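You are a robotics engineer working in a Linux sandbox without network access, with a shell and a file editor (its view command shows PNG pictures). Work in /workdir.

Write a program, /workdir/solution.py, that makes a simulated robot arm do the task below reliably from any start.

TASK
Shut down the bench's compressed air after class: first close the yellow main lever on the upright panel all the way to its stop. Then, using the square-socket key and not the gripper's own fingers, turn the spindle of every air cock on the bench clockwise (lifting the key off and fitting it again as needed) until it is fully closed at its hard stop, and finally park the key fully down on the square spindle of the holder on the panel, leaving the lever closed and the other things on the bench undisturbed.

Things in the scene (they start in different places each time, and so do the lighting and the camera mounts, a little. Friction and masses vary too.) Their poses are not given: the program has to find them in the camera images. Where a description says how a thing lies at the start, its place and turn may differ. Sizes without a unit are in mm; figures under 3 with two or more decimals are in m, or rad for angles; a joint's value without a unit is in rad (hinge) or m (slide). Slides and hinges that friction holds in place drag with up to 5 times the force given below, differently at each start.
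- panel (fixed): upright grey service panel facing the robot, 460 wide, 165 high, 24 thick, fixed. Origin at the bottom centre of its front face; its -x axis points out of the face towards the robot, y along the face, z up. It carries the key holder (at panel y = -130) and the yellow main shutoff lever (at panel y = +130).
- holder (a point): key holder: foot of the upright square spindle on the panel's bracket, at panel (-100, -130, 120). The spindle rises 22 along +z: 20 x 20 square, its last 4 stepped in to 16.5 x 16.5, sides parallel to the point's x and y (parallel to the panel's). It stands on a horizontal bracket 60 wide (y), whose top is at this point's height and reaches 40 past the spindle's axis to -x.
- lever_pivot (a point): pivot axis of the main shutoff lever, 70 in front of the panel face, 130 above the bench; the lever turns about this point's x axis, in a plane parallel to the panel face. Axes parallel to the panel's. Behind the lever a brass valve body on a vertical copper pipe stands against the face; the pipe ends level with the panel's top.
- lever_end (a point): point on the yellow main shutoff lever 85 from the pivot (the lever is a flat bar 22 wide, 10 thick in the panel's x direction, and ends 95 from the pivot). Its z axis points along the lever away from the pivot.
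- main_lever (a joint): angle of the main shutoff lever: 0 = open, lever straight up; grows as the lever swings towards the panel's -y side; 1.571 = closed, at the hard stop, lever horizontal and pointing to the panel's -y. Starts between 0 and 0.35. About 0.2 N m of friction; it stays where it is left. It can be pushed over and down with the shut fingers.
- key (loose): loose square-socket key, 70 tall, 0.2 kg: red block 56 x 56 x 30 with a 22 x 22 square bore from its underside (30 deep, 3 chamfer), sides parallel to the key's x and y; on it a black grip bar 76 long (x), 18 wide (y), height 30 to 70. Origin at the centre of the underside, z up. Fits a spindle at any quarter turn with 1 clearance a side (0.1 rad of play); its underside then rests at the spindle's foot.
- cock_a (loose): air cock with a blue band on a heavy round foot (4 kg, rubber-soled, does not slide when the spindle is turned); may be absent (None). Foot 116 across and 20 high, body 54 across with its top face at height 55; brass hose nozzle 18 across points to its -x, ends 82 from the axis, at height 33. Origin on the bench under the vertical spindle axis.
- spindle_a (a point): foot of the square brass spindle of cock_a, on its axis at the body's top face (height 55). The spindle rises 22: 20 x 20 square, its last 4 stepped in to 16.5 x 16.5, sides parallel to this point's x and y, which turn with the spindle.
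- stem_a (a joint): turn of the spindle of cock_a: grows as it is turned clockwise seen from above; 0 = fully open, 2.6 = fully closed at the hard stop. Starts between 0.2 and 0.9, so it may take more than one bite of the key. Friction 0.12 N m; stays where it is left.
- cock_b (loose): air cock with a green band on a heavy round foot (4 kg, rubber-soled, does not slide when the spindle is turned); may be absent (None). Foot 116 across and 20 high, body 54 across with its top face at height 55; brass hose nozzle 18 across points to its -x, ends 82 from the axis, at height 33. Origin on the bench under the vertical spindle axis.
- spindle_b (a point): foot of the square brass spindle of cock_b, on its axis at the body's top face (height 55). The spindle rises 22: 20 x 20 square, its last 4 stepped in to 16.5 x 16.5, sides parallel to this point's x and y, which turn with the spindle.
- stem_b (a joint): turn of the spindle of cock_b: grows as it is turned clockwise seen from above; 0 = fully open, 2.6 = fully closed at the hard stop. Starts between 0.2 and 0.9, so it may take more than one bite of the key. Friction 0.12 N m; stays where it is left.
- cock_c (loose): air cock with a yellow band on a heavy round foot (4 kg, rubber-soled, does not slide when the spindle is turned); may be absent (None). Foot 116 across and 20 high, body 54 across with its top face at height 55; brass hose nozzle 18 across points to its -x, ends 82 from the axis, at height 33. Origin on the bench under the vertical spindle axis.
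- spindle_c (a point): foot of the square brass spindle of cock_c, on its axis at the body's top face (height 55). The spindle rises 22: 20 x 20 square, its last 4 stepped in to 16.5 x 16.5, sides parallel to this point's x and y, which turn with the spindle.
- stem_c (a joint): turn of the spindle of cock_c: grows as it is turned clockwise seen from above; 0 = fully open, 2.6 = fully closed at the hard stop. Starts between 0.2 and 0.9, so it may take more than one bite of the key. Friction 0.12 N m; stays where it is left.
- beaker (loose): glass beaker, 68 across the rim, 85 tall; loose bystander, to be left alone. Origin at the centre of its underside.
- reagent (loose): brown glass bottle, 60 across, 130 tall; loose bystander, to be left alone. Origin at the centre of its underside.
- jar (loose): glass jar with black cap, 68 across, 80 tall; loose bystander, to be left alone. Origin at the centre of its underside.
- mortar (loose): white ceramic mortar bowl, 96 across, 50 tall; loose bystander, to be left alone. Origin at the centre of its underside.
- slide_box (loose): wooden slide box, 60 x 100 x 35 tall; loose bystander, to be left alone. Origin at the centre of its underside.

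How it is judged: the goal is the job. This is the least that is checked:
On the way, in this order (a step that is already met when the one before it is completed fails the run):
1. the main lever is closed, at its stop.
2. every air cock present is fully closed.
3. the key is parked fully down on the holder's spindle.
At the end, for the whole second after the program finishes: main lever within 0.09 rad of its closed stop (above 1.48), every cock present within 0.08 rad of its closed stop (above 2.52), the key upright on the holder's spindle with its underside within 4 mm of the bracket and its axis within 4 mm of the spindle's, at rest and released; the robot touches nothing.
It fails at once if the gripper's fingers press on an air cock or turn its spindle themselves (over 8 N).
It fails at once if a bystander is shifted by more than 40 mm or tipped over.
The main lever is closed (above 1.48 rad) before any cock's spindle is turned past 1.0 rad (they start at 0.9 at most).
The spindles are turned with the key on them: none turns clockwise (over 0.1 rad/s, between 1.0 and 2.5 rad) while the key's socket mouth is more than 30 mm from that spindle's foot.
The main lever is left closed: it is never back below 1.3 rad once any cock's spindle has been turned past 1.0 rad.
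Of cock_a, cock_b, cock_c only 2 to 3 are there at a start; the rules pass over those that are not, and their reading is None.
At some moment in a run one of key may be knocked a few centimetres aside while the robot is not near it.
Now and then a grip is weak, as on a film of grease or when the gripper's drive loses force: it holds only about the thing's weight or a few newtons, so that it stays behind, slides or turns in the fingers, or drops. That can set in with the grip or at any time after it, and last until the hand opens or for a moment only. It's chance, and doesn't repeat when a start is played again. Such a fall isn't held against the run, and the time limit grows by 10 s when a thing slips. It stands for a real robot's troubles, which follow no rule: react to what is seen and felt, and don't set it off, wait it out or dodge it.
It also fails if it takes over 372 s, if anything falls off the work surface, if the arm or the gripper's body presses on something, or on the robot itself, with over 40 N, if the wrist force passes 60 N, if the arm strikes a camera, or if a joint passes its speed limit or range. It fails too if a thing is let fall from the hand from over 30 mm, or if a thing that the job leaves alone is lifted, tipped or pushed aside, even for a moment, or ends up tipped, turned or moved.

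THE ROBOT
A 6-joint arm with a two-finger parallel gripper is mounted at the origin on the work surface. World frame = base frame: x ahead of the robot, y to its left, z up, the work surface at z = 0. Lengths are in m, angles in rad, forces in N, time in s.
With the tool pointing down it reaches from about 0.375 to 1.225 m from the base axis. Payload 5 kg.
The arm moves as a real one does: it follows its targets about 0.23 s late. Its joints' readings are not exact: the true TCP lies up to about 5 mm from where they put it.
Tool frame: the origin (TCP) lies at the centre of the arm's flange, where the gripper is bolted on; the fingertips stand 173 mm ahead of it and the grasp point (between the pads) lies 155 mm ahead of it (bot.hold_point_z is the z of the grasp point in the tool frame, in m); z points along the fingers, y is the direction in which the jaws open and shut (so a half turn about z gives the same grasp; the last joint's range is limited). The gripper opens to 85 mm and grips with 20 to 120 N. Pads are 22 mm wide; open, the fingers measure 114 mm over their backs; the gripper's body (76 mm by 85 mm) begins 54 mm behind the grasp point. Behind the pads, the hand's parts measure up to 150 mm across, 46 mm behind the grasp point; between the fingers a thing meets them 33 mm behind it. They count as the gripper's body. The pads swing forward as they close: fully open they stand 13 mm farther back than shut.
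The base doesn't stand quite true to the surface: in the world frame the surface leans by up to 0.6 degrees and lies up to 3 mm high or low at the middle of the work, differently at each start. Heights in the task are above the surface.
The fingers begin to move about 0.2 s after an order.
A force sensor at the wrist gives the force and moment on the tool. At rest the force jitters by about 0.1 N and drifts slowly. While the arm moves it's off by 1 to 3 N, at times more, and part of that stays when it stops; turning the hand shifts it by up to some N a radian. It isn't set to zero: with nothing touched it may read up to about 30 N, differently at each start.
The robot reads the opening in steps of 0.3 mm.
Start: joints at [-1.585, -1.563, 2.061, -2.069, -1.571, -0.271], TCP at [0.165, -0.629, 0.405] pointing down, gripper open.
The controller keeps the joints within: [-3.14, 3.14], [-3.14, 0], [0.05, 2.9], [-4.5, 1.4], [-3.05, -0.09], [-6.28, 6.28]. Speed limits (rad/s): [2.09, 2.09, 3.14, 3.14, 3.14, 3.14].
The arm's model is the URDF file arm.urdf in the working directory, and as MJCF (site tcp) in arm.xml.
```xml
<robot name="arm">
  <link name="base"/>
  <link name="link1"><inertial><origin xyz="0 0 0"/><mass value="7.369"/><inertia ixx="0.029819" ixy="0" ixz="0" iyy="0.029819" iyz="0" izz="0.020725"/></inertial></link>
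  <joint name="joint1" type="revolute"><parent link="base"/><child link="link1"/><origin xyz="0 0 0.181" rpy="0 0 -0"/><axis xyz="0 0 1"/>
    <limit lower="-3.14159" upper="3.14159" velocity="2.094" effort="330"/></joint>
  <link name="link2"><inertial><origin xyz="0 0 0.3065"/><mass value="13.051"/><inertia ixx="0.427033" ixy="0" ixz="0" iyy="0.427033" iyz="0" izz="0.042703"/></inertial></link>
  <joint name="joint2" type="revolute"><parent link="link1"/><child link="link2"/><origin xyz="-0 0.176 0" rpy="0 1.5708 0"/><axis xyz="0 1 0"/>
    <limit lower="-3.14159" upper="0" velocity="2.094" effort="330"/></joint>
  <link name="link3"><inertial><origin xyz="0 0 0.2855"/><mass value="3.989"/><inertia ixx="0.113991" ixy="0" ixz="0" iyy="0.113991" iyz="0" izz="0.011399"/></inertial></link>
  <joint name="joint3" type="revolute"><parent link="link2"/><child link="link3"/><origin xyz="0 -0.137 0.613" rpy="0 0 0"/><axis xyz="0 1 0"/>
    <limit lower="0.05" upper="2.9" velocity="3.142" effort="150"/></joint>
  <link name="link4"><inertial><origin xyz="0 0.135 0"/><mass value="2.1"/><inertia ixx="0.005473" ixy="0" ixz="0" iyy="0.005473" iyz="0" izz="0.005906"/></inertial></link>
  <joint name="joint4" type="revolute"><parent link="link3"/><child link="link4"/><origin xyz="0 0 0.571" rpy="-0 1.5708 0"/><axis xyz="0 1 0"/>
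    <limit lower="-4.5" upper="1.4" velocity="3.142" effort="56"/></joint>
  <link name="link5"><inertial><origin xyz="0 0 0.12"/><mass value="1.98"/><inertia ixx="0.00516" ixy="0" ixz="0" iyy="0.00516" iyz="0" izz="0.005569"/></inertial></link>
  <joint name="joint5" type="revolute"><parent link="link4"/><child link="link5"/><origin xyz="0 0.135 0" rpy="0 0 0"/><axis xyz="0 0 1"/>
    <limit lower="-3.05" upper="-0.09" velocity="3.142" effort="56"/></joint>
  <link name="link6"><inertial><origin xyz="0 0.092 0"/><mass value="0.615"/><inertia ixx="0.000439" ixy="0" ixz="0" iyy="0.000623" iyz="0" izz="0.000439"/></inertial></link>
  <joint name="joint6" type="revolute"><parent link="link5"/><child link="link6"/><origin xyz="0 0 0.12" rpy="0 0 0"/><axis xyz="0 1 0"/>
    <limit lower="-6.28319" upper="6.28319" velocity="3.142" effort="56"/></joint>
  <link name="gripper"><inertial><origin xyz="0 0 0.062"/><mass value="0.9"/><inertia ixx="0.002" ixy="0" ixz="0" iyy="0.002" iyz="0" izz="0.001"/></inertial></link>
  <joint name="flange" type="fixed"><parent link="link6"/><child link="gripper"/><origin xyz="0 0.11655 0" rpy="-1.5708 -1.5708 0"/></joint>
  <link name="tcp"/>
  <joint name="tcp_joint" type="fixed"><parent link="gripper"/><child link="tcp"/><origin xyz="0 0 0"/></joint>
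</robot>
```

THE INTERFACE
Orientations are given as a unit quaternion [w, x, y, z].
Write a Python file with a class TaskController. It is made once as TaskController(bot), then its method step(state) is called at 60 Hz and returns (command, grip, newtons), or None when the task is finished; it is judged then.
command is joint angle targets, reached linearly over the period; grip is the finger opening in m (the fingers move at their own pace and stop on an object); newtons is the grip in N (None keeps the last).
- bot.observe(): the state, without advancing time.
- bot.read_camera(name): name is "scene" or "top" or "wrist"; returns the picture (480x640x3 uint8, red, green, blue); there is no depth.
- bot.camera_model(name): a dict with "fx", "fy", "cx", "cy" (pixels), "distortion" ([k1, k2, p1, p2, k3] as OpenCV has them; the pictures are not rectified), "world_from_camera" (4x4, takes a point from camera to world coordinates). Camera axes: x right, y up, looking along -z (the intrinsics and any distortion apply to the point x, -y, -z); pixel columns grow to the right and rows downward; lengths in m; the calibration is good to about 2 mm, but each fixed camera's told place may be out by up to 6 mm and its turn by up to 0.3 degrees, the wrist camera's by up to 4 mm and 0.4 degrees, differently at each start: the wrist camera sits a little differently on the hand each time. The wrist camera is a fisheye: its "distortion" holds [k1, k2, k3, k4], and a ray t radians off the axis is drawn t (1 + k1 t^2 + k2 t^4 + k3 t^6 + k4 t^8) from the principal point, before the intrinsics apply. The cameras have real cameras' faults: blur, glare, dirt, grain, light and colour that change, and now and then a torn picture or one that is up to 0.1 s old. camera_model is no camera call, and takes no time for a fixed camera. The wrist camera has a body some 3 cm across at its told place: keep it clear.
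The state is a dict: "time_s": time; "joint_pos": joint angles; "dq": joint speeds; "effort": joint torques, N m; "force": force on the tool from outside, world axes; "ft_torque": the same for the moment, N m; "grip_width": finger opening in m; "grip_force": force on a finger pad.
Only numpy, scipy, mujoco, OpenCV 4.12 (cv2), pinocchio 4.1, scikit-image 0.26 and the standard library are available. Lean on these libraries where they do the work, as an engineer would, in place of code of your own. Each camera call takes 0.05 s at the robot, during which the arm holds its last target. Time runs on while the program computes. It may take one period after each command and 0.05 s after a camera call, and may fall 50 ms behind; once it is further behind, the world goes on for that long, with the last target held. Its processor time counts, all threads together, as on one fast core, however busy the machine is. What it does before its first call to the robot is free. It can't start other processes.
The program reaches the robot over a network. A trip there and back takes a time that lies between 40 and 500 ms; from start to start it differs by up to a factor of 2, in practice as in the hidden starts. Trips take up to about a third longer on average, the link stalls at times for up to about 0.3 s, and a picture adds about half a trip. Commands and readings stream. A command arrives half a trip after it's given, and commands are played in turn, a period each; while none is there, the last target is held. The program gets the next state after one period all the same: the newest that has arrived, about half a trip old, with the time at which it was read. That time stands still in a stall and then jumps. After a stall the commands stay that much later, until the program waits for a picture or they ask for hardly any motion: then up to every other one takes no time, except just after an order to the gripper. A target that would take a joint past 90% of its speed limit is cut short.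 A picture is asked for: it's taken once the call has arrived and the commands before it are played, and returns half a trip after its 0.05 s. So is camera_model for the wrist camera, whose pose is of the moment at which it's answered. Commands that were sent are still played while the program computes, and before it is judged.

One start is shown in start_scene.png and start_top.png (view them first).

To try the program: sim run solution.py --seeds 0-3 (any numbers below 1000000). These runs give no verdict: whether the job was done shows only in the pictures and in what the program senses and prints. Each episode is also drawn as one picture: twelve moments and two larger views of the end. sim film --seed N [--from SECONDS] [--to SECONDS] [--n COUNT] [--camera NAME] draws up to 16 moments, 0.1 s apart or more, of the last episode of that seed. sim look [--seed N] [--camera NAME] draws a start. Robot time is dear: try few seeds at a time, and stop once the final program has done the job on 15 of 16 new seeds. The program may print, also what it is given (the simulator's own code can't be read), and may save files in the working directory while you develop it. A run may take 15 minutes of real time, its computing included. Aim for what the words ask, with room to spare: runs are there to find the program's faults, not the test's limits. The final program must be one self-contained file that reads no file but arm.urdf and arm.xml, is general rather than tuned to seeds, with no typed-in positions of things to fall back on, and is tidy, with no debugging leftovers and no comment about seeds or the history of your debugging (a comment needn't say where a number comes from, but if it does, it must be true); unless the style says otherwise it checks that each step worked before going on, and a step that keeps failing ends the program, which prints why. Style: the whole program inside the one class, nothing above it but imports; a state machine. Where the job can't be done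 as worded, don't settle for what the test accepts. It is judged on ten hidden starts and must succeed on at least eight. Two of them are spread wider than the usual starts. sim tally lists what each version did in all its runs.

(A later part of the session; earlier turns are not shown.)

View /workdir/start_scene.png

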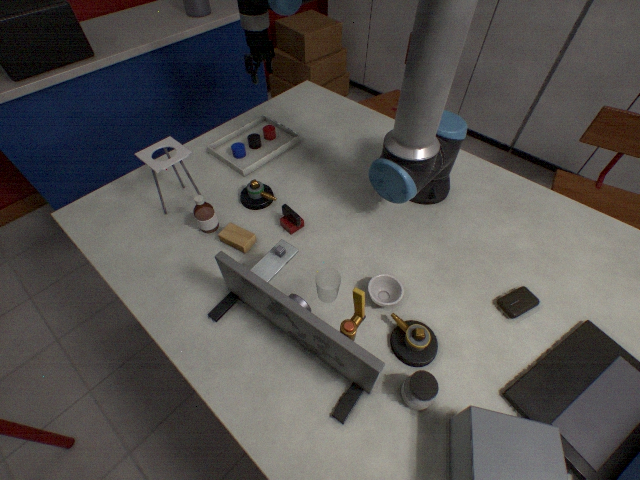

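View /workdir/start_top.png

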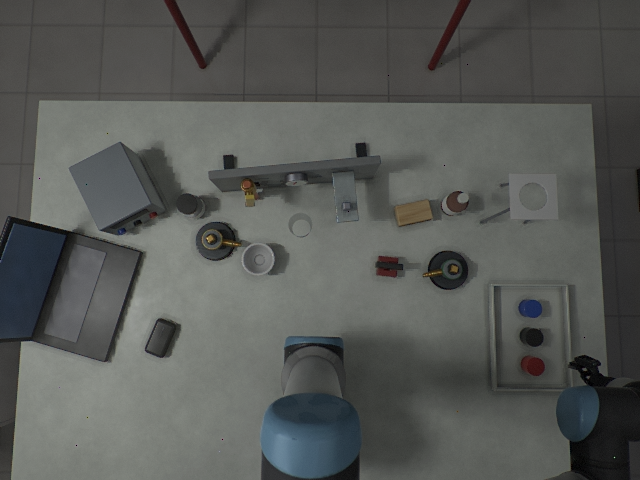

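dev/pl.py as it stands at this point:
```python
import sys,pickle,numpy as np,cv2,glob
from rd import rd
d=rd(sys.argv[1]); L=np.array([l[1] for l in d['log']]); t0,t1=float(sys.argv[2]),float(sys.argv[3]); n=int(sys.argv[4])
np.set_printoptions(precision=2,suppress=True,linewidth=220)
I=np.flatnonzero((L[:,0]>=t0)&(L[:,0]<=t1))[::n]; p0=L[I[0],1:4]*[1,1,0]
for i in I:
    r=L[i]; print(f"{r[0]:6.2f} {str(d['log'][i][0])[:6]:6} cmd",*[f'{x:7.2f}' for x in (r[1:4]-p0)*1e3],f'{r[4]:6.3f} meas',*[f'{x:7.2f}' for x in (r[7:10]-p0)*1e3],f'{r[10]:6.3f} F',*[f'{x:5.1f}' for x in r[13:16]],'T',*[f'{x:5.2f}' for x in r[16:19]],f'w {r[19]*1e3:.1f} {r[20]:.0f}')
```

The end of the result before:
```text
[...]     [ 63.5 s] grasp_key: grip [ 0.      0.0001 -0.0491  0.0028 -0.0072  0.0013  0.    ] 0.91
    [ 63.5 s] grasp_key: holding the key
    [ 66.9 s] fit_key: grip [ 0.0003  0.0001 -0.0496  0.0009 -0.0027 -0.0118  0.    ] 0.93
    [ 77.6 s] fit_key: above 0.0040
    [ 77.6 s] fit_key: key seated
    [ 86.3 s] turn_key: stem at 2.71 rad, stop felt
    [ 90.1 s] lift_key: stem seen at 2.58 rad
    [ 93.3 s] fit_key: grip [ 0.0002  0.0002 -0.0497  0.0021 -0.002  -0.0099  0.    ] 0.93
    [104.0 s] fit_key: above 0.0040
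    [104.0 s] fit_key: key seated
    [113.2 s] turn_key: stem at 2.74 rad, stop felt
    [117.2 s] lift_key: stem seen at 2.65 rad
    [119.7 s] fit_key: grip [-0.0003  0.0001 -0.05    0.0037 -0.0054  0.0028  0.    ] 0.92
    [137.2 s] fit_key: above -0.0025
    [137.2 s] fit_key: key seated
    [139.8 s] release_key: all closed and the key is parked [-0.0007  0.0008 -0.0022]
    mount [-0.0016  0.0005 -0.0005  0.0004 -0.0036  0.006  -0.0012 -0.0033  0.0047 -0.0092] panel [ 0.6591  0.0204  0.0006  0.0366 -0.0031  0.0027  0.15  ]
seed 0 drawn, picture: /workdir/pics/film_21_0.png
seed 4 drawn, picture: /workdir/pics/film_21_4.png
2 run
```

```bash
cd /workdir; python dev/pl.py data/run_7365370961.pkl 75 89 9;  python dev/pl.py data/run_7365370961.pkl 130 139 15; python dev/pl.py data/run_7365370961.pkl 21.5 25 8
```

View /workdir/pics/film_21_4.png

```text
 75.03 fit_ke cmd    0.00    0.00   72.79 -1.295 meas   -0.18    0.12   73.39 -1.295 F   0.3  -0.2   0.1 T -0.00 -0.01  0.00 w 16.5 98
 75.18 fit_ke cmd    0.00    0.00   72.49 -1.295 meas   -0.18    0.13   73.25 -1.295 F   0.1  -0.2   0.1 T -0.00 -0.00  0.00 w 16.5 98
 75.34 fit_ke cmd    0.00    0.00   72.19 -1.295 meas   -0.21    0.13   72.93 -1.295 F   0.1  -0.3   0.1 T -0.01 -0.00 -0.00 w 16.5 98
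 75.48 fit_ke cmd    0.00    0.00   71.89 -1.295 meas   -0.20    0.11   72.54 -1.295 F   0.1  -0.2   0.1 T -0.00 -0.00  0.00 w 16.5 98
 75.62 fit_ke cmd    0.00    0.00   71.56 -1.295 meas   -0.20    0.12   72.20 -1.295 F   0.2   0.0   0.2 T -0.00 -0.00 -0.00 w 16.5 98
 75.79 fit_ke cmd    0.00    0.00   71.11 -1.295 meas   -0.20    0.14   71.84 -1.295 F   0.2  -0.3   0.0 T -0.01 -0.00 -0.00 w 16.5 98
 75.93 fit_ke cmd    0.00    0.00   70.51 -1.295 meas   -0.20    0.13   71.60 -1.295 F   0.0  -0.2   0.0 T -0.01 -0.00 -0.00 w 16.5 98
 76.09 fit_ke cmd    0.00    0.00   69.71 -1.295 meas   -0.21    0.13   71.25 -1.295 F   0.1  -0.2   0.1 T -0.01 -0.01 -0.00 w 16.5 98
 76.24 fit_ke cmd    0.00    0.00   68.81 -1.295 meas   -0.19    0.14   70.81 -1.295 F   0.2  -0.2  -0.0 T -0.01 -0.00 -0.00 w 16.5 98
 76.38 fit_ke cmd    0.00    0.00   67.91 -1.295 meas   -0.19    0.14   70.19 -1.295 F   0.2  -0.2   0.1 T -0.01 -0.00  0.00 w 16.5 98
 76.54 fit_ke cmd    0.00    0.00   67.01 -1.295 meas   -0.18    0.13   69.40 -1.295 F  -0.0  -0.1   0.1 T -0.01 -0.00 -0.00 w 16.5 98
 76.67 fit_ke cmd    0.00    0.00   66.11 -1.295 meas   -0.20    0.12   68.60 -1.295 F   0.2  -0.3   0.1 T -0.01 -0.00 -0.00 w 16.5 98
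 76.83 fit_ke cmd    0.00    0.00   65.21 -1.295 meas   -0.19    0.11   67.68 -1.295 F  -0.1   0.0   0.0 T -0.00  0.00  0.00 w 16.5 98
 76.99 fit_ke cmd    0.00    0.00   64.31 -1.295 meas   -0.20    0.15   66.70 -1.295 F  -0.0   0.0  -0.0 T -0.00  0.00 -0.00 w 16.5 98
 77.13 fit_ke cmd    0.00    0.00   63.43 -1.295 meas   -0.20    0.14   65.86 -1.295 F  -0.2   0.1  -0.1 T -0.00  0.00  0.00 w 16.5 98
 77.28 fit_ke cmd    0.00    0.00   62.73 -1.295 meas   -0.20    0.18   64.95 -1.295 F  -0.2  -0.2  -0.1 T -0.01  0.00  0.00 w 16.5 98
 77.44 fit_ke cmd    0.00    0.00   62.19 -1.295 meas   -0.19    0.14   64.02 -1.295 F  -0.1  -0.3   0.0 T -0.01  0.00  0.00 w 16.5 98
 77.58 turn_k cmd    0.00    0.00   61.86 -1.295 meas   -0.20    0.13   63.25 -1.295 F   0.0  -0.3   0.1 T -0.01  0.00 -0.00 w 16.5 98
 77.73 turn_k cmd    0.00    0.00   61.86 -1.302 meas   -0.20    0.14   62.56 -1.295 F   0.0  -0.2   0.1 T -0.01 -0.00 -0.00 w 16.5 98
 77.88 turn_k cmd    0.00    0.00   61.86 -1.318 meas   -0.21    0.15   62.02 -1.295 F  -0.1  -0.1   0.1 T -0.01 -0.00  0.00 w 16.5 98
 78.03 turn_k cmd    0.00    0.00   61.86 -1.343 meas   -0.20    0.16   61.77 -1.297 F   0.1  -0.2  -0.0 T -0.01 -0.00 -0.00 w 16.5 98
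 78.18 turn_k cmd    0.00    0.00   61.86 -1.377 meas   -0.19    0.11   61.71 -1.306 F   0.0  -0.3   0.0 T -0.01 -0.01  0.00 w 16.5 98
 78.34 turn_k cmd    0.00    0.00   61.86 -1.420 meas   -0.21    0.13   61.66 -1.324 F  -0.0   0.2   0.1 T  0.00 -0.00 -0.00 w 16.5 98
 78.49 turn_k cmd    0.00    0.00   61.86 -1.472 meas   -0.25    0.19   61.64 -1.350 F  -0.3   1.0  -0.1 T  0.25  0.11  0.01 w 16.5 98
 78.64 turn_k cmd   -0.00    0.00   61.86 -1.533 meas   -0.28    0.33   61.55 -1.385 F  -0.1   2.3   0.1 T  0.76  0.05  0.04 w 16.5 98
 78.78 turn_k cmd    0.01    0.02   61.86 -1.603 meas   -0.18    0.49   61.56 -1.426 F   1.6   4.6  -0.5 T  1.57 -0.62  0.10 w 16.5 98
 78.93 turn_k cmd    0.03    0.07   61.86 -1.682 meas   -0.16    0.56   61.56 -1.479 F   2.8   5.4  -0.4 T  1.73 -0.82  0.16 w 16.5 98
 79.08 turn_k cmd    0.06    0.13   61.86 -1.770 meas   -0.11    0.55   61.58 -1.540 F   3.2   5.9  -0.5 T  1.76 -0.99  0.17 w 16.5 98
 79.24 turn_k cmd    0.10    0.20   61.86 -1.860 meas   -0.07    0.58   61.59 -1.615 F   3.5   6.2  -1.0 T  1.77 -1.16  0.18 w 16.5 98
 79.39 turn_k cmd    0.14    0.26   61.86 -1.950 meas   -0.04    0.64   61.59 -1.695 F   4.0   5.7  -1.4 T  1.77 -1.33  0.19 w 16.5 98
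 79.54 turn_k cmd    0.19    0.32   61.86 -2.040 meas    0.02    0.69   61.59 -1.781 F   4.7   5.5  -2.0 T  1.67 -1.48  0.19 w 16.5 98
 79.69 turn_k cmd    0.24    0.38   61.86 -2.130 meas    0.09    0.70   61.63 -1.870 F   5.2   4.9  -2.8 T  1.51 -1.62  0.20 w 16.5 98
 79.83 turn_k cmd    0.29    0.43   61.86 -2.220 meas    0.14    0.72   61.62 -1.955 F   5.1   4.8  -3.0 T  1.35 -1.72  0.20 w 16.5 98
 79.99 turn_k cmd    0.35    0.48   61.86 -2.310 meas    0.24    0.71   61.67 -2.050 F   5.4   4.5  -3.3 T  1.18 -1.80  0.20 w 16.5 98
 80.13 turn_k cmd    0.41    0.53   61.86 -2.400 meas    0.31    0.72   61.69 -2.135 F   5.3   4.6  -3.6 T  1.00 -1.84  0.21 w 16.5 98
 80.28 turn_k cmd    0.47    0.57   61.86 -2.490 meas    0.37    0.76   61.70 -2.225 F   5.4   3.9  -3.5 T  0.81 -1.89  0.21 w 16.5 98
 80.43 turn_k cmd    0.52    0.61   61.86 -2.580 meas    0.46    0.73   61.74 -2.315 F   5.6   3.0  -4.0 T  0.61 -1.91  0.22 w 16.5 98
 80.59 turn_k cmd    0.58    0.64   61.86 -2.670 meas    0.51    0.76   61.75 -2.410 F   5.7   2.8  -4.2 T  0.39 -1.93  0.21 w 16.5 98
 80.74 turn_k cmd    0.64    0.66   61.86 -2.760 meas    0.60    0.75   61.76 -2.500 F   5.8   2.2  -4.5 T  0.17 -1.93  0.21 w 16.5 98
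 80.88 turn_k cmd    0.70    0.68   61.86 -2.850 meas    0.67    0.75   61.78 -2.585 F   5.4   1.7  -4.4 T -0.03 -1.90  0.21 w 16.5 98
 81.04 turn_k cmd    0.75    0.70   61.86 -2.940 meas    0.76    0.69   61.82 -2.680 F   6.1   1.3  -4.5 T -0.26 -1.86  0.20 w 16.5 98
 81.18 turn_k cmd    0.82    0.71   61.86 -3.016 meas    0.80    0.66   61.84 -2.765 F   6.3   0.6  -4.6 T -0.46 -1.80  0.19 w 16.5 98
 81.34 turn_k cmd    0.88    0.71   61.86 -3.078 meas    0.88    0.63   61.87 -2.860 F   6.0  -0.2  -4.6 T -0.70 -1.75  0.19 w 16.5 98
 81.48 turn_k cmd    0.94    0.71   61.86 -3.126 meas    0.91    0.57   61.86 -2.941 F   6.1  -0.2  -4.9 T -0.92 -1.69  0.19 w 16.5 98
 81.63 turn_k cmd    1.00    0.70   61.86 -3.165 meas    0.98    0.54   61.89 -3.015 F   5.5  -1.2  -4.4 T -1.09 -1.55  0.18 w 16.5 98
 81.78 turn_k cmd    1.05    0.68   61.86 -3.196 meas    1.00    0.51   61.87 -3.076 F   5.2  -1.8  -4.0 T -1.26 -1.43  0.17 w 16.5 98
 81.94 turn_k cmd    1.10    0.67   61.86 -3.221 meas    1.03    0.50   61.86 -3.127 F   4.9  -1.9  -4.5 T -1.36 -1.29  0.16 w 16.5 98
 82.09 turn_k cmd    1.14    0.65   61.86 -3.240 meas    1.11    0.49   61.87 -3.166 F   4.2  -2.1  -4.3 T -1.44 -1.14  0.16 w 16.5 98
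 82.23 turn_k cmd    1.18    0.63   61.86 -3.256 meas    1.12    0.44   61.87 -3.195 F   4.1  -2.2  -3.7 T -1.48 -1.01  0.15 w 16.5 98
 82.38 turn_k cmd    1.21    0.61   61.86 -3.268 meas    1.15    0.42   61.85 -3.220 F   3.9  -2.3  -3.3 T -1.49 -0.88  0.15 w 16.5 98
 82.53 turn_k cmd    1.25    0.59   61.86 -3.280 meas    1.17    0.40   61.87 -3.240 F   3.8  -2.1  -3.3 T -1.50 -0.77  0.14 w 16.5 98
 82.68 turn_k cmd    1.27    0.58   61.86 -3.292 meas    1.20    0.38   61.87 -3.255 F   3.4  -2.2  -3.2 T -1.49 -0.66  0.14 w 16.5 98
 82.83 turn_k cmd    1.30    0.56   61.86 -3.304 meas    1.20    0.40   61.85 -3.269 F   3.1  -2.2  -2.9 T -1.47 -0.56  0.14 w 16.5 98
 82.99 turn_k cmd    1.31    0.55   61.86 -3.316 meas    1.24    0.37   61.85 -3.282 F   2.5  -2.0  -2.4 T -1.45 -0.48  0.14 w 16.5 98
 83.13 turn_k cmd    1.33    0.54   61.86 -3.328 meas    1.25    0.35   61.84 -3.293 F   2.3  -1.9  -2.2 T -1.43 -0.40  0.13 w 16.5 98
 83.28 turn_k cmd    1.34    0.53   61.86 -3.340 meas    1.26    0.32   61.82 -3.305 F   2.4  -2.1  -2.1 T -1.42 -0.33  0.14 w 16.5 98
 83.43 turn_k cmd    1.35    0.52   61.86 -3.352 meas    1.28    0.32   61.85 -3.317 F   2.2  -2.0  -2.0 T -1.42 -0.28  0.13 w 16.5 98
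 83.59 turn_k cmd    1.36    0.51   61.86 -3.364 meas    1.27    0.28   61.84 -3.330 F   2.1  -2.1  -1.4 T -1.42 -0.24  0.13 w 16.5 98
 83.73 turn_k cmd    1.37    0.50   61.86 -3.376 meas    1.29    0.30   61.82 -3.341 F   1.9  -2.0  -1.6 T -1.43 -0.20  0.13 w 16.5 98
 83.89 turn_k cmd    1.38    0.49   61.86 -3.388 meas    1.29    0.27   61.83 -3.354 F   1.7  -2.1  -1.7 T -1.45 -0.16  0.13 w 16.5 98
 84.03 turn_k cmd    1.38    0.48   61.86 -3.400 meas    1.27    0.28   61.81 -3.365 F   1.5  -1.9  -1.5 T -1.46 -0.12  0.13 w 16.5 98
 84.17 turn_k cmd    1.39    0.48   61.86 -3.412 meas    1.31    0.27   61.84 -3.376 F   1.6  -2.1  -1.3 T -1.48 -0.10  0.13 w 16.5 98
 84.33 turn_k cmd    1.39    0.47   61.86 -3.424 meas    1.28    0.26   61.80 -3.389 F   1.7  -2.4  -1.3 T -1.50 -0.09  0.13 w 16.5 98
 84.48 turn_k cmd    1.40    0.46   61.86 -3.436 meas    1.31    0.22   61.84 -3.401 F   1.6  -2.4  -1.3 T -1.53 -0.06  0.12 w 16.5 98
 84.63 turn_k cmd    1.41    0.45   61.86 -3.448 meas    1.32    0.21   61.83 -3.413 F   1.5  -2.4  -1.4 T -1.55 -0.04  0.12 w 16.5 98
 84.79 turn_k cmd    1.42    0.44   61.86 -3.460 meas    1.31    0.21   61.83 -3.426 F   1.6  -2.4  -1.1 T -1.57 -0.02  0.12 w 16.5 98
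 84.93 turn_k cmd    1.42    0.43   61.86 -3.472 meas    1.29    0.22   61.81 -3.437 F   1.5  -2.3  -1.2 T -1.59  0.02  0.12 w 16.5 98
 85.08 turn_k cmd    1.43    0.42   61.86 -3.484 meas    1.30    0.18   61.81 -3.449 F   1.3  -2.3  -1.1 T -1.60  0.05  0.12 w 16.5 98
 85.24 turn_k cmd    1.43    0.41   61.86 -3.496 meas    1.33    0.14   61.84 -3.462 F   1.3  -2.5  -1.3 T -1.63  0.08  0.12 w 16.5 98
 85.39 turn_k cmd    1.44    0.40   61.86 -3.508 meas    1.33    0.14   61.84 -3.474 F   1.2  -2.5  -1.1 T -1.65  0.11  0.12 w 16.5 98
 85.53 turn_k cmd    1.44    0.39   61.86 -3.520 meas    1.32    0.14   61.80 -3.484 F   1.0  -2.8  -1.2 T -1.68  0.13  0.11 w 16.5 98
 85.68 turn_k cmd    1.45    0.37   61.86 -3.532 meas    1.32    0.10   61.82 -3.497 F   1.2  -2.8  -1.3 T -1.71  0.10  0.17 w 16.5 98
 85.83 turn_k cmd    1.46    0.35   61.86 -3.544 meas    1.37    0.08   61.86 -3.509 F   1.5  -2.9  -1.8 T -1.77  0.05  0.27 w 16.5 98
 85.99 turn_k cmd    1.47    0.33   61.86 -3.556 meas    1.36    0.07   61.84 -3.522 F   1.5  -3.1  -1.8 T -1.81  0.08  0.37 w 16.5 98
 86.13 turn_k cmd    1.47    0.31   61.86 -3.568 meas    1.39    0.03   61.89 -3.533 F   1.4  -3.1  -1.3 T -1.82  0.12  0.46 w 16.5 98
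 86.28 turn_k cmd    1.48    0.29   61.86 -3.580 meas    1.36    0.02   61.83 -3.545 F   1.1  -3.4  -1.3 T -1.82  0.16  0.55 w 16.5 98
 86.43 turn_k cmd    1.48    0.29   61.86 -3.549 meas    1.38   -0.01   61.85 -3.557 F   1.1  -3.2  -0.9 T -1.83  0.19  0.64 w 16.5 98
 86.59 turn_k cmd    1.48    0.29   61.86 -3.493 meas    1.38    0.01   61.84 -3.569 F   1.2  -3.0  -1.1 T -1.81  0.22  0.74 w 16.5 98
 86.73 lift_k cmd    1.48    0.29   62.27 -3.467 meas    1.39    0.00   61.84 -3.567 F   1.1  -2.9  -0.8 T -1.79  0.28  0.66 w 16.5 98
 86.88 lift_k cmd    1.49    0.28   66.02 -3.467 meas    1.39    0.00   61.85 -3.535 F   0.6  -2.7  -0.4 T -1.61  0.32  0.28 w 16.5 98
 87.04 lift_k cmd    1.49    0.28   69.77 -3.467 meas    1.35    0.05   61.89 -3.494 F   0.7  -2.1  -0.6 T -1.43  0.26  0.09 w 16.5 98
 87.19 lift_k cmd    1.49    0.27   73.52 -3.467 meas    1.29    0.16   63.47 -3.475 F   1.2  -1.5  -2.2 T -1.26  0.02  0.03 w 16.5 98
 87.34 lift_k cmd    1.49    0.27   77.27 -3.467 meas    1.31    0.20   66.57 -3.469 F   1.1  -0.5  -0.9 T -0.90  0.10 -0.01 w 16.5 98
 87.49 lift_k cmd    1.49    0.27   81.02 -3.467 meas    1.30    0.27   70.11 -3.468 F   1.4   1.0  -0.8 T -0.53  0.13 -0.02 w 16.5 98
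 87.64 lift_k cmd    1.49    0.28   84.77 -3.467 meas    1.30    0.41   73.75 -3.467 F   1.4   2.5  -0.2 T  0.04  0.04 -0.04 w 16.5 98
 87.78 lift_k cmd    1.49    0.28   91.11 -3.467 meas    1.29    0.41   77.28 -3.467 F   1.8   2.8  -0.2 T  0.09  0.02 -0.05 w 16.5 98
 87.92 lift_k cmd    1.49    0.28  111.62 -3.467 meas    1.31    0.39   80.82 -3.467 F   1.9   2.4  -0.2 T  0.09  0.02 -0.05 w 16.5 98
 88.08 lift_k cmd    1.49    0.28  138.76 -3.467 meas    1.21    0.46   85.53 -3.467 F   1.5   2.5  -0.6 T  0.08  0.03 -0.05 w 16.5 98
 88.23 lift_k cmd    1.49    0.28  164.01 -3.467 meas    1.20    0.46   97.33 -3.467 F   1.4   2.7  -1.0 T  0.09  0.03 -0.04 w 16.5 98
 88.39 lift_k cmd    1.49    0.28  178.84 -3.467 meas    1.56    0.23  119.53 -3.467 F   1.0   2.8  -0.1 T  0.09  0.03 -0.05 w 16.5 98
 88.54 lift_k cmd    5.49   -1.15  180.00 -3.467 meas    1.86    0.04  144.33 -3.467 F   1.3   1.9   0.1 T  0.09  0.03 -0.05 w 16.5 98
 88.68 lift_k cmd   21.28   -6.80  180.00 -3.467 meas    1.87    0.02  164.17 -3.467 F   1.6   2.2   0.3 T  0.09  0.03 -0.05 w 16.5 98
 88.84 lift_k cmd   38.92  -13.11  180.00 -3.467 meas    3.15   -0.32  175.33 -3.467 F   1.0   2.9   0.0 T  0.12  0.11 -0.05 w 16.5 98
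 88.99 lift_k cmd   47.28  -16.10  180.00 -3.467 meas   11.65   -3.32  178.61 -3.467 F   0.4   2.4   0.0 T  0.12  0.14 -0.05 w 16.5 98
130.00 fit_ke cmd    0.00    0.00  124.45 -1.527 meas   -0.22    0.19  124.87 -1.527 F  -0.1   0.7   0.5 T  0.22  0.02 -0.01 w 16.2 99
130.25 fit_ke cmd    0.00    0.00  124.21 -1.527 meas   -0.22    0.14  124.42 -1.527 F  -0.2   0.6   0.4 T  0.22  0.02 -0.01 w 16.2 99
130.50 fit_ke cmd    0.00    0.00  124.01 -1.527 meas   -0.20    0.18  124.11 -1.527 F   0.0   0.6   0.5 T  0.23  0.01 -0.01 w 16.2 99
130.75 fit_ke cmd    0.00    0.00  123.81 -1.527 meas   -0.17    0.16  123.89 -1.527 F  -0.1   0.7   0.5 T  0.23  0.02 -0.01 w 16.2 99
131.00 fit_ke cmd    0.00    0.00  123.61 -1.527 meas   -0.24    0.17  123.64 -1.527 F  -0.1   0.5   0.4 T  0.23  0.02 -0.00 w 16.2 99
131.25 fit_ke cmd    0.00    0.00  123.41 -1.527 meas   -0.22    0.16  123.48 -1.527 F  -0.0   0.4   0.4 T  0.23  0.02 -0.00 w 16.2 99
131.51 fit_ke cmd    0.00    0.00  123.21 -1.527 meas   -0.23    0.19  123.23 -1.527 F  -0.1   0.4   0.5 T  0.23  0.02 -0.00 w 16.2 99
131.75 fit_ke cmd    0.00    0.00  123.01 -1.527 meas   -0.22    0.19  123.07 -1.527 F  -0.1   0.4   0.5 T  0.24  0.02 -0.00 w 16.2 99
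132.01 fit_ke cmd    0.00    0.00  122.81 -1.527 meas   -0.19    0.15  122.89 -1.527 F  -0.1   0.5   0.6 T  0.24  0.02 -0.01 w 16.2 99
132.24 fit_ke cmd    0.00    0.00  122.61 -1.527 meas   -0.19    0.15  122.69 -1.527 F   0.1   0.4   0.6 T  0.24  0.02 -0.01 w 16.2 99
132.50 fit_ke cmd    0.00    0.00  122.41 -1.527 meas   -0.21    0.19  122.44 -1.527 F  -0.0   0.6   0.6 T  0.25  0.02 -0.01 w 16.2 99
132.76 fit_ke cmd    0.00    0.00  122.21 -1.527 meas   -0.24    0.20  122.23 -1.527 F  -0.1   0.7   0.7 T  0.25  0.02 -0.01 w 16.2 99
133.00 fit_ke cmd    0.00    0.00  122.01 -1.527 meas   -0.19    0.15  122.08 -1.527 F   0.0   0.6   0.8 T  0.25  0.02 -0.01 w 16.2 99
133.26 fit_ke cmd    0.00    0.00  121.81 -1.527 meas   -0.24    0.19  121.83 -1.527 F   0.0   0.5   0.6 T  0.25  0.02 -0.01 w 16.2 99
133.51 fit_ke cmd    0.00    0.00  121.61 -1.527 meas   -0.22    0.17  121.65 -1.527 F  -0.0   0.5   0.6 T  0.26  0.02 -0.01 w 16.2 99
133.76 fit_ke cmd    0.00    0.00  121.41 -1.527 meas   -0.24    0.16  121.44 -1.527 F   0.1   0.6   0.6 T  0.26  0.02 -0.01 w 16.2 99
134.01 fit_ke cmd    0.00    0.00  121.21 -1.527 meas   -0.24    0.20  121.23 -1.527 F   0.1   0.5   0.4 T  0.26  0.02 -0.01 w 16.2 99
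134.26 fit_ke cmd    0.00    0.00  121.01 -1.527 meas   -0.23    0.19  121.06 -1.527 F   0.1   0.5   0.4 T  0.26  0.02 -0.01 w 16.2 99
134.51 fit_ke cmd    0.00    0.00  120.81 -1.527 meas   -0.21    0.19  120.84 -1.527 F   0.1   0.5   0.5 T  0.26  0.02 -0.01 w 16.2 99
134.76 fit_ke cmd    0.00    0.00  120.61 -1.527 meas   -0.21    0.18  120.67 -1.527 F   0.1   0.5   0.5 T  0.26  0.02 -0.01 w 16.2 99
135.01 fit_ke cmd    0.00    0.00  120.41 -1.527 meas   -0.20    0.18  120.47 -1.527 F   0.2   0.6   0.4 T  0.27  0.01 -0.01 w 16.2 99
135.26 fit_ke cmd    0.00    0.00  120.21 -1.527 meas   -0.20    0.20  120.26 -1.527 F   0.1   0.5   0.3 T  0.27  0.02 -0.01 w 16.2 99
135.51 fit_ke cmd    0.00    0.00  120.01 -1.527 meas   -0.20    0.16  120.07 -1.527 F  -0.0   0.7   0.4 T  0.28  0.02 -0.01 w 16.2 99
135.76 fit_ke cmd    0.00    0.00  119.81 -1.527 meas   -0.22    0.20  119.85 -1.527 F  -0.0   0.7   0.1 T  0.28  0.02 -0.01 w 16.2 99
136.00 fit_ke cmd    0.00    0.00  119.61 -1.527 meas   -0.23    0.18  119.63 -1.527 F  -0.0   0.7   0.3 T  0.28  0.02 -0.01 w 16.2 99
136.25 fit_ke cmd    0.00    0.00  119.41 -1.527 meas   -0.23    0.20  119.42 -1.527 F  -0.0   0.6   0.4 T  0.29  0.02 -0.01 w 16.2 99
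136.50 fit_ke cmd    0.00    0.00  119.21 -1.527 meas   -0.24    0.19  119.26 -1.527 F  -0.1   0.8   0.4 T  0.29  0.02 -0.01 w 16.2 99
136.75 fit_ke cmd    0.00    0.00  119.01 -1.527 meas   -0.24    0.22  119.03 -1.527 F  -0.2   0.7   0.4 T  0.29  0.02 -0.01 w 16.2 99
137.00 fit_ke cmd    0.00    0.00  118.82 -1.527 meas   -0.16    0.16  118.96 -1.527 F  -0.7   1.6   2.8 T  0.52  0.32 -0.03 w 16.2 99
137.26 releas cmd   -0.00    0.01  170.76 -1.527 meas   -0.07    0.15  170.88 -1.527 F  -1.6   2.9   5.8 T  0.82  0.67 -0.06 w 16.2 100
137.51 releas cmd   -0.00    0.01  170.76 -1.527 meas   -0.00    0.15  170.89 -1.527 F  -2.3   3.5   7.6 T  0.99  0.90 -0.07 w 16.5 100
137.76 releas cmd   -0.00    0.01  171.41 -1.527 meas   -0.01   -0.00  170.77 -1.527 F   0.0   0.0   2.8 T  0.02  0.01  0.00 w 36.0 0
138.01 releas cmd   -0.00    0.01  181.89 -1.527 meas   -0.03    0.04  170.98 -1.527 F   0.0  -0.2   2.7 T -0.00 -0.00  0.00 w 36.0 0
138.24 releas cmd   -0.00    0.01  195.71 -1.527 meas   -0.05    0.00  176.38 -1.527 F   0.2  -0.2   2.4 T -0.00  0.00 -0.00 w 36.0 0
138.51 releas cmd   -0.00    0.01  201.87 -1.527 meas    0.04   -0.03  189.60 -1.527 F   0.4   0.0   2.7 T -0.01 -0.00  0.00 w 36.0 0
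138.75 releas cmd   -0.00    0.01  219.66 -1.527 meas    0.06   -0.03  198.83 -1.527 F  -0.0  -0.0   2.3 T -0.01  0.00 -0.00 w 36.0 0
 21.50 close_ cmd    0.00    0.00  177.88  1.607 meas   -0.07    7.98  186.50  1.608 F   0.0  11.4   4.7 T  3.15  0.05 -0.04 w -0.0 5
 21.62 close_ cmd    0.10   -2.33  174.58  1.607 meas    0.03    5.35  183.76  1.608 F  -0.2  11.2   5.1 T  3.16  0.09 -0.04 w -0.0 5
 21.77 close_ cmd    0.18   -4.48  171.16  1.607 meas    0.17    2.58  180.53  1.608 F  -0.2  11.4   5.3 T  3.20  0.11 -0.04 w -0.0 5
 21.90 close_ cmd    0.27   -6.45  167.62  1.607 meas    0.29    0.14  177.34  1.608 F  -0.3  11.8   5.4 T  3.28  0.12 -0.05 w -0.0 5
 22.02 close_ cmd    0.34   -8.11  164.25  1.607 meas    0.37   -1.89  174.42  1.608 F   0.2  12.5   5.8 T  3.40  0.12 -0.05 w -0.0 5
 22.17 close_ cmd    0.39   -9.34  161.42  1.607 meas    0.45   -4.23  170.55  1.608 F  -0.0  12.7   5.7 T  3.53  0.14 -0.05 w -0.0 5
 22.29 close_ cmd    0.43  -10.27  159.08  1.607 meas    0.55   -5.96  167.37  1.608 F   0.2  13.1   5.6 T  3.67  0.14 -0.05 w -0.0 5
 22.43 close_ cmd    0.46  -10.96  157.14  1.607 meas    0.60   -7.56  164.03  1.608 F   0.2  13.2   6.3 T  3.64  0.18 -0.05 w -0.0 5
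 22.56 close_ cmd    0.49  -11.49  155.55  1.607 meas    0.66   -8.70  161.53  1.608 F  -0.4  12.7   6.7 T  3.55  0.25 -0.06 w -0.0 5
 22.69 close_ cmd    0.51  -11.89  154.24  1.607 meas    0.72   -9.65  159.27  1.608 F  -0.6  12.2   7.1 T  3.47  0.31 -0.05 w -0.0 5
 22.83 close_ cmd    0.52  -12.21  153.16  1.607 meas    0.77  -10.37  157.32  1.608 F  -1.0  11.9   7.8 T  3.37  0.35 -0.05 w -0.0 5
 22.97 close_ cmd    0.53  -12.45  152.28  1.607 meas    0.77  -10.87  155.76  1.608 F  -0.7  11.7   7.9 T  3.35  0.38 -0.05 w -0.0 5
 23.10 close_ cmd    0.54  -12.64  151.56  1.607 meas    0.80  -11.30  154.49  1.608 F  -1.1  11.6   8.3 T  3.27  0.41 -0.05 w -0.0 5
 23.23 close_ cmd    0.55  -12.79  150.97  1.607 meas    0.83  -11.62  153.46  1.608 F  -1.2  11.7   8.6 T  3.25  0.44 -0.05 w -0.0 5
 23.36 close_ cmd    0.55  -12.91  150.49  1.607 meas    0.87  -11.84  152.68  1.608 F  -1.3  11.5   8.7 T  3.22  0.46 -0.06 w -0.0 5
 23.49 close_ cmd    0.56  -13.01  150.09  1.607 meas    0.88  -12.04  151.98  1.608 F  -1.4  11.4   8.8 T  3.24  0.48 -0.05 w -0.0 5
 23.62 close_ cmd    0.56  -13.08  149.77  1.607 meas    0.89  -12.20  151.45  1.608 F  -1.3  11.1   8.7 T  3.14  0.48 -0.06 w -0.0 5
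 23.77 close_ cmd    0.57  -13.14  149.50  1.607 meas    0.89  -12.34  150.89  1.608 F  -1.5  11.1   8.9 T  3.17  0.51 -0.05 w -0.0 5
 23.90 close_ cmd    0.57  -13.20  149.28  1.607 meas    0.91  -12.42  150.55  1.608 F  -1.4  11.1   9.0 T  3.16  0.51 -0.06 w -0.0 5
 24.03 close_ cmd    0.57  -13.24  149.06  1.607 meas    0.91  -12.51  150.21  1.608 F  -1.6  11.2   9.1 T  3.17  0.53 -0.05 w -0.0 5
 24.16 close_ cmd    0.57  -13.29  148.85  1.607 meas    0.91  -12.53  149.96  1.608 F  -1.5  11.3   9.1 T  3.18  0.53 -0.06 w -0.0 5
 24.29 close_ cmd    0.58  -13.34  148.63  1.607 meas    0.90  -12.60  149.72  1.608 F  -1.7  11.0   9.2 T  3.12  0.55 -0.05 w -0.0 5
 24.43 close_ cmd    0.58  -13.39  148.41  1.607 meas    0.92  -12.69  149.52  1.608 F  -1.7  11.0   9.3 T  3.11  0.56 -0.05 w -0.0 5
 24.56 close_ cmd    0.58  -13.43  148.19  1.607 meas    0.93  -12.71  149.31  1.608 F  -1.8  11.4   9.3 T  3.15  0.57 -0.05 w -0.0 5
 24.70 close_ cmd    0.58  -13.48  147.98  1.607 meas    0.93  -12.77  149.09  1.608 F  -1.7  11.4   9.4 T  3.16  0.57 -0.05 w -0.0 5
 24.83 close_ cmd    0.59  -13.52  147.76  1.607 meas    0.95  -12.82  148.87  1.608 F  -1.7  10.7   9.5 T  3.02  0.60 -0.04 w -0.0 5
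 24.97 close_ cmd    0.59  -13.57  147.54  1.607 meas    0.93  -12.90  148.64  1.608 F  -1.9  10.8   9.5 T  3.08  0.62 -0.05 w -0.0 5
```

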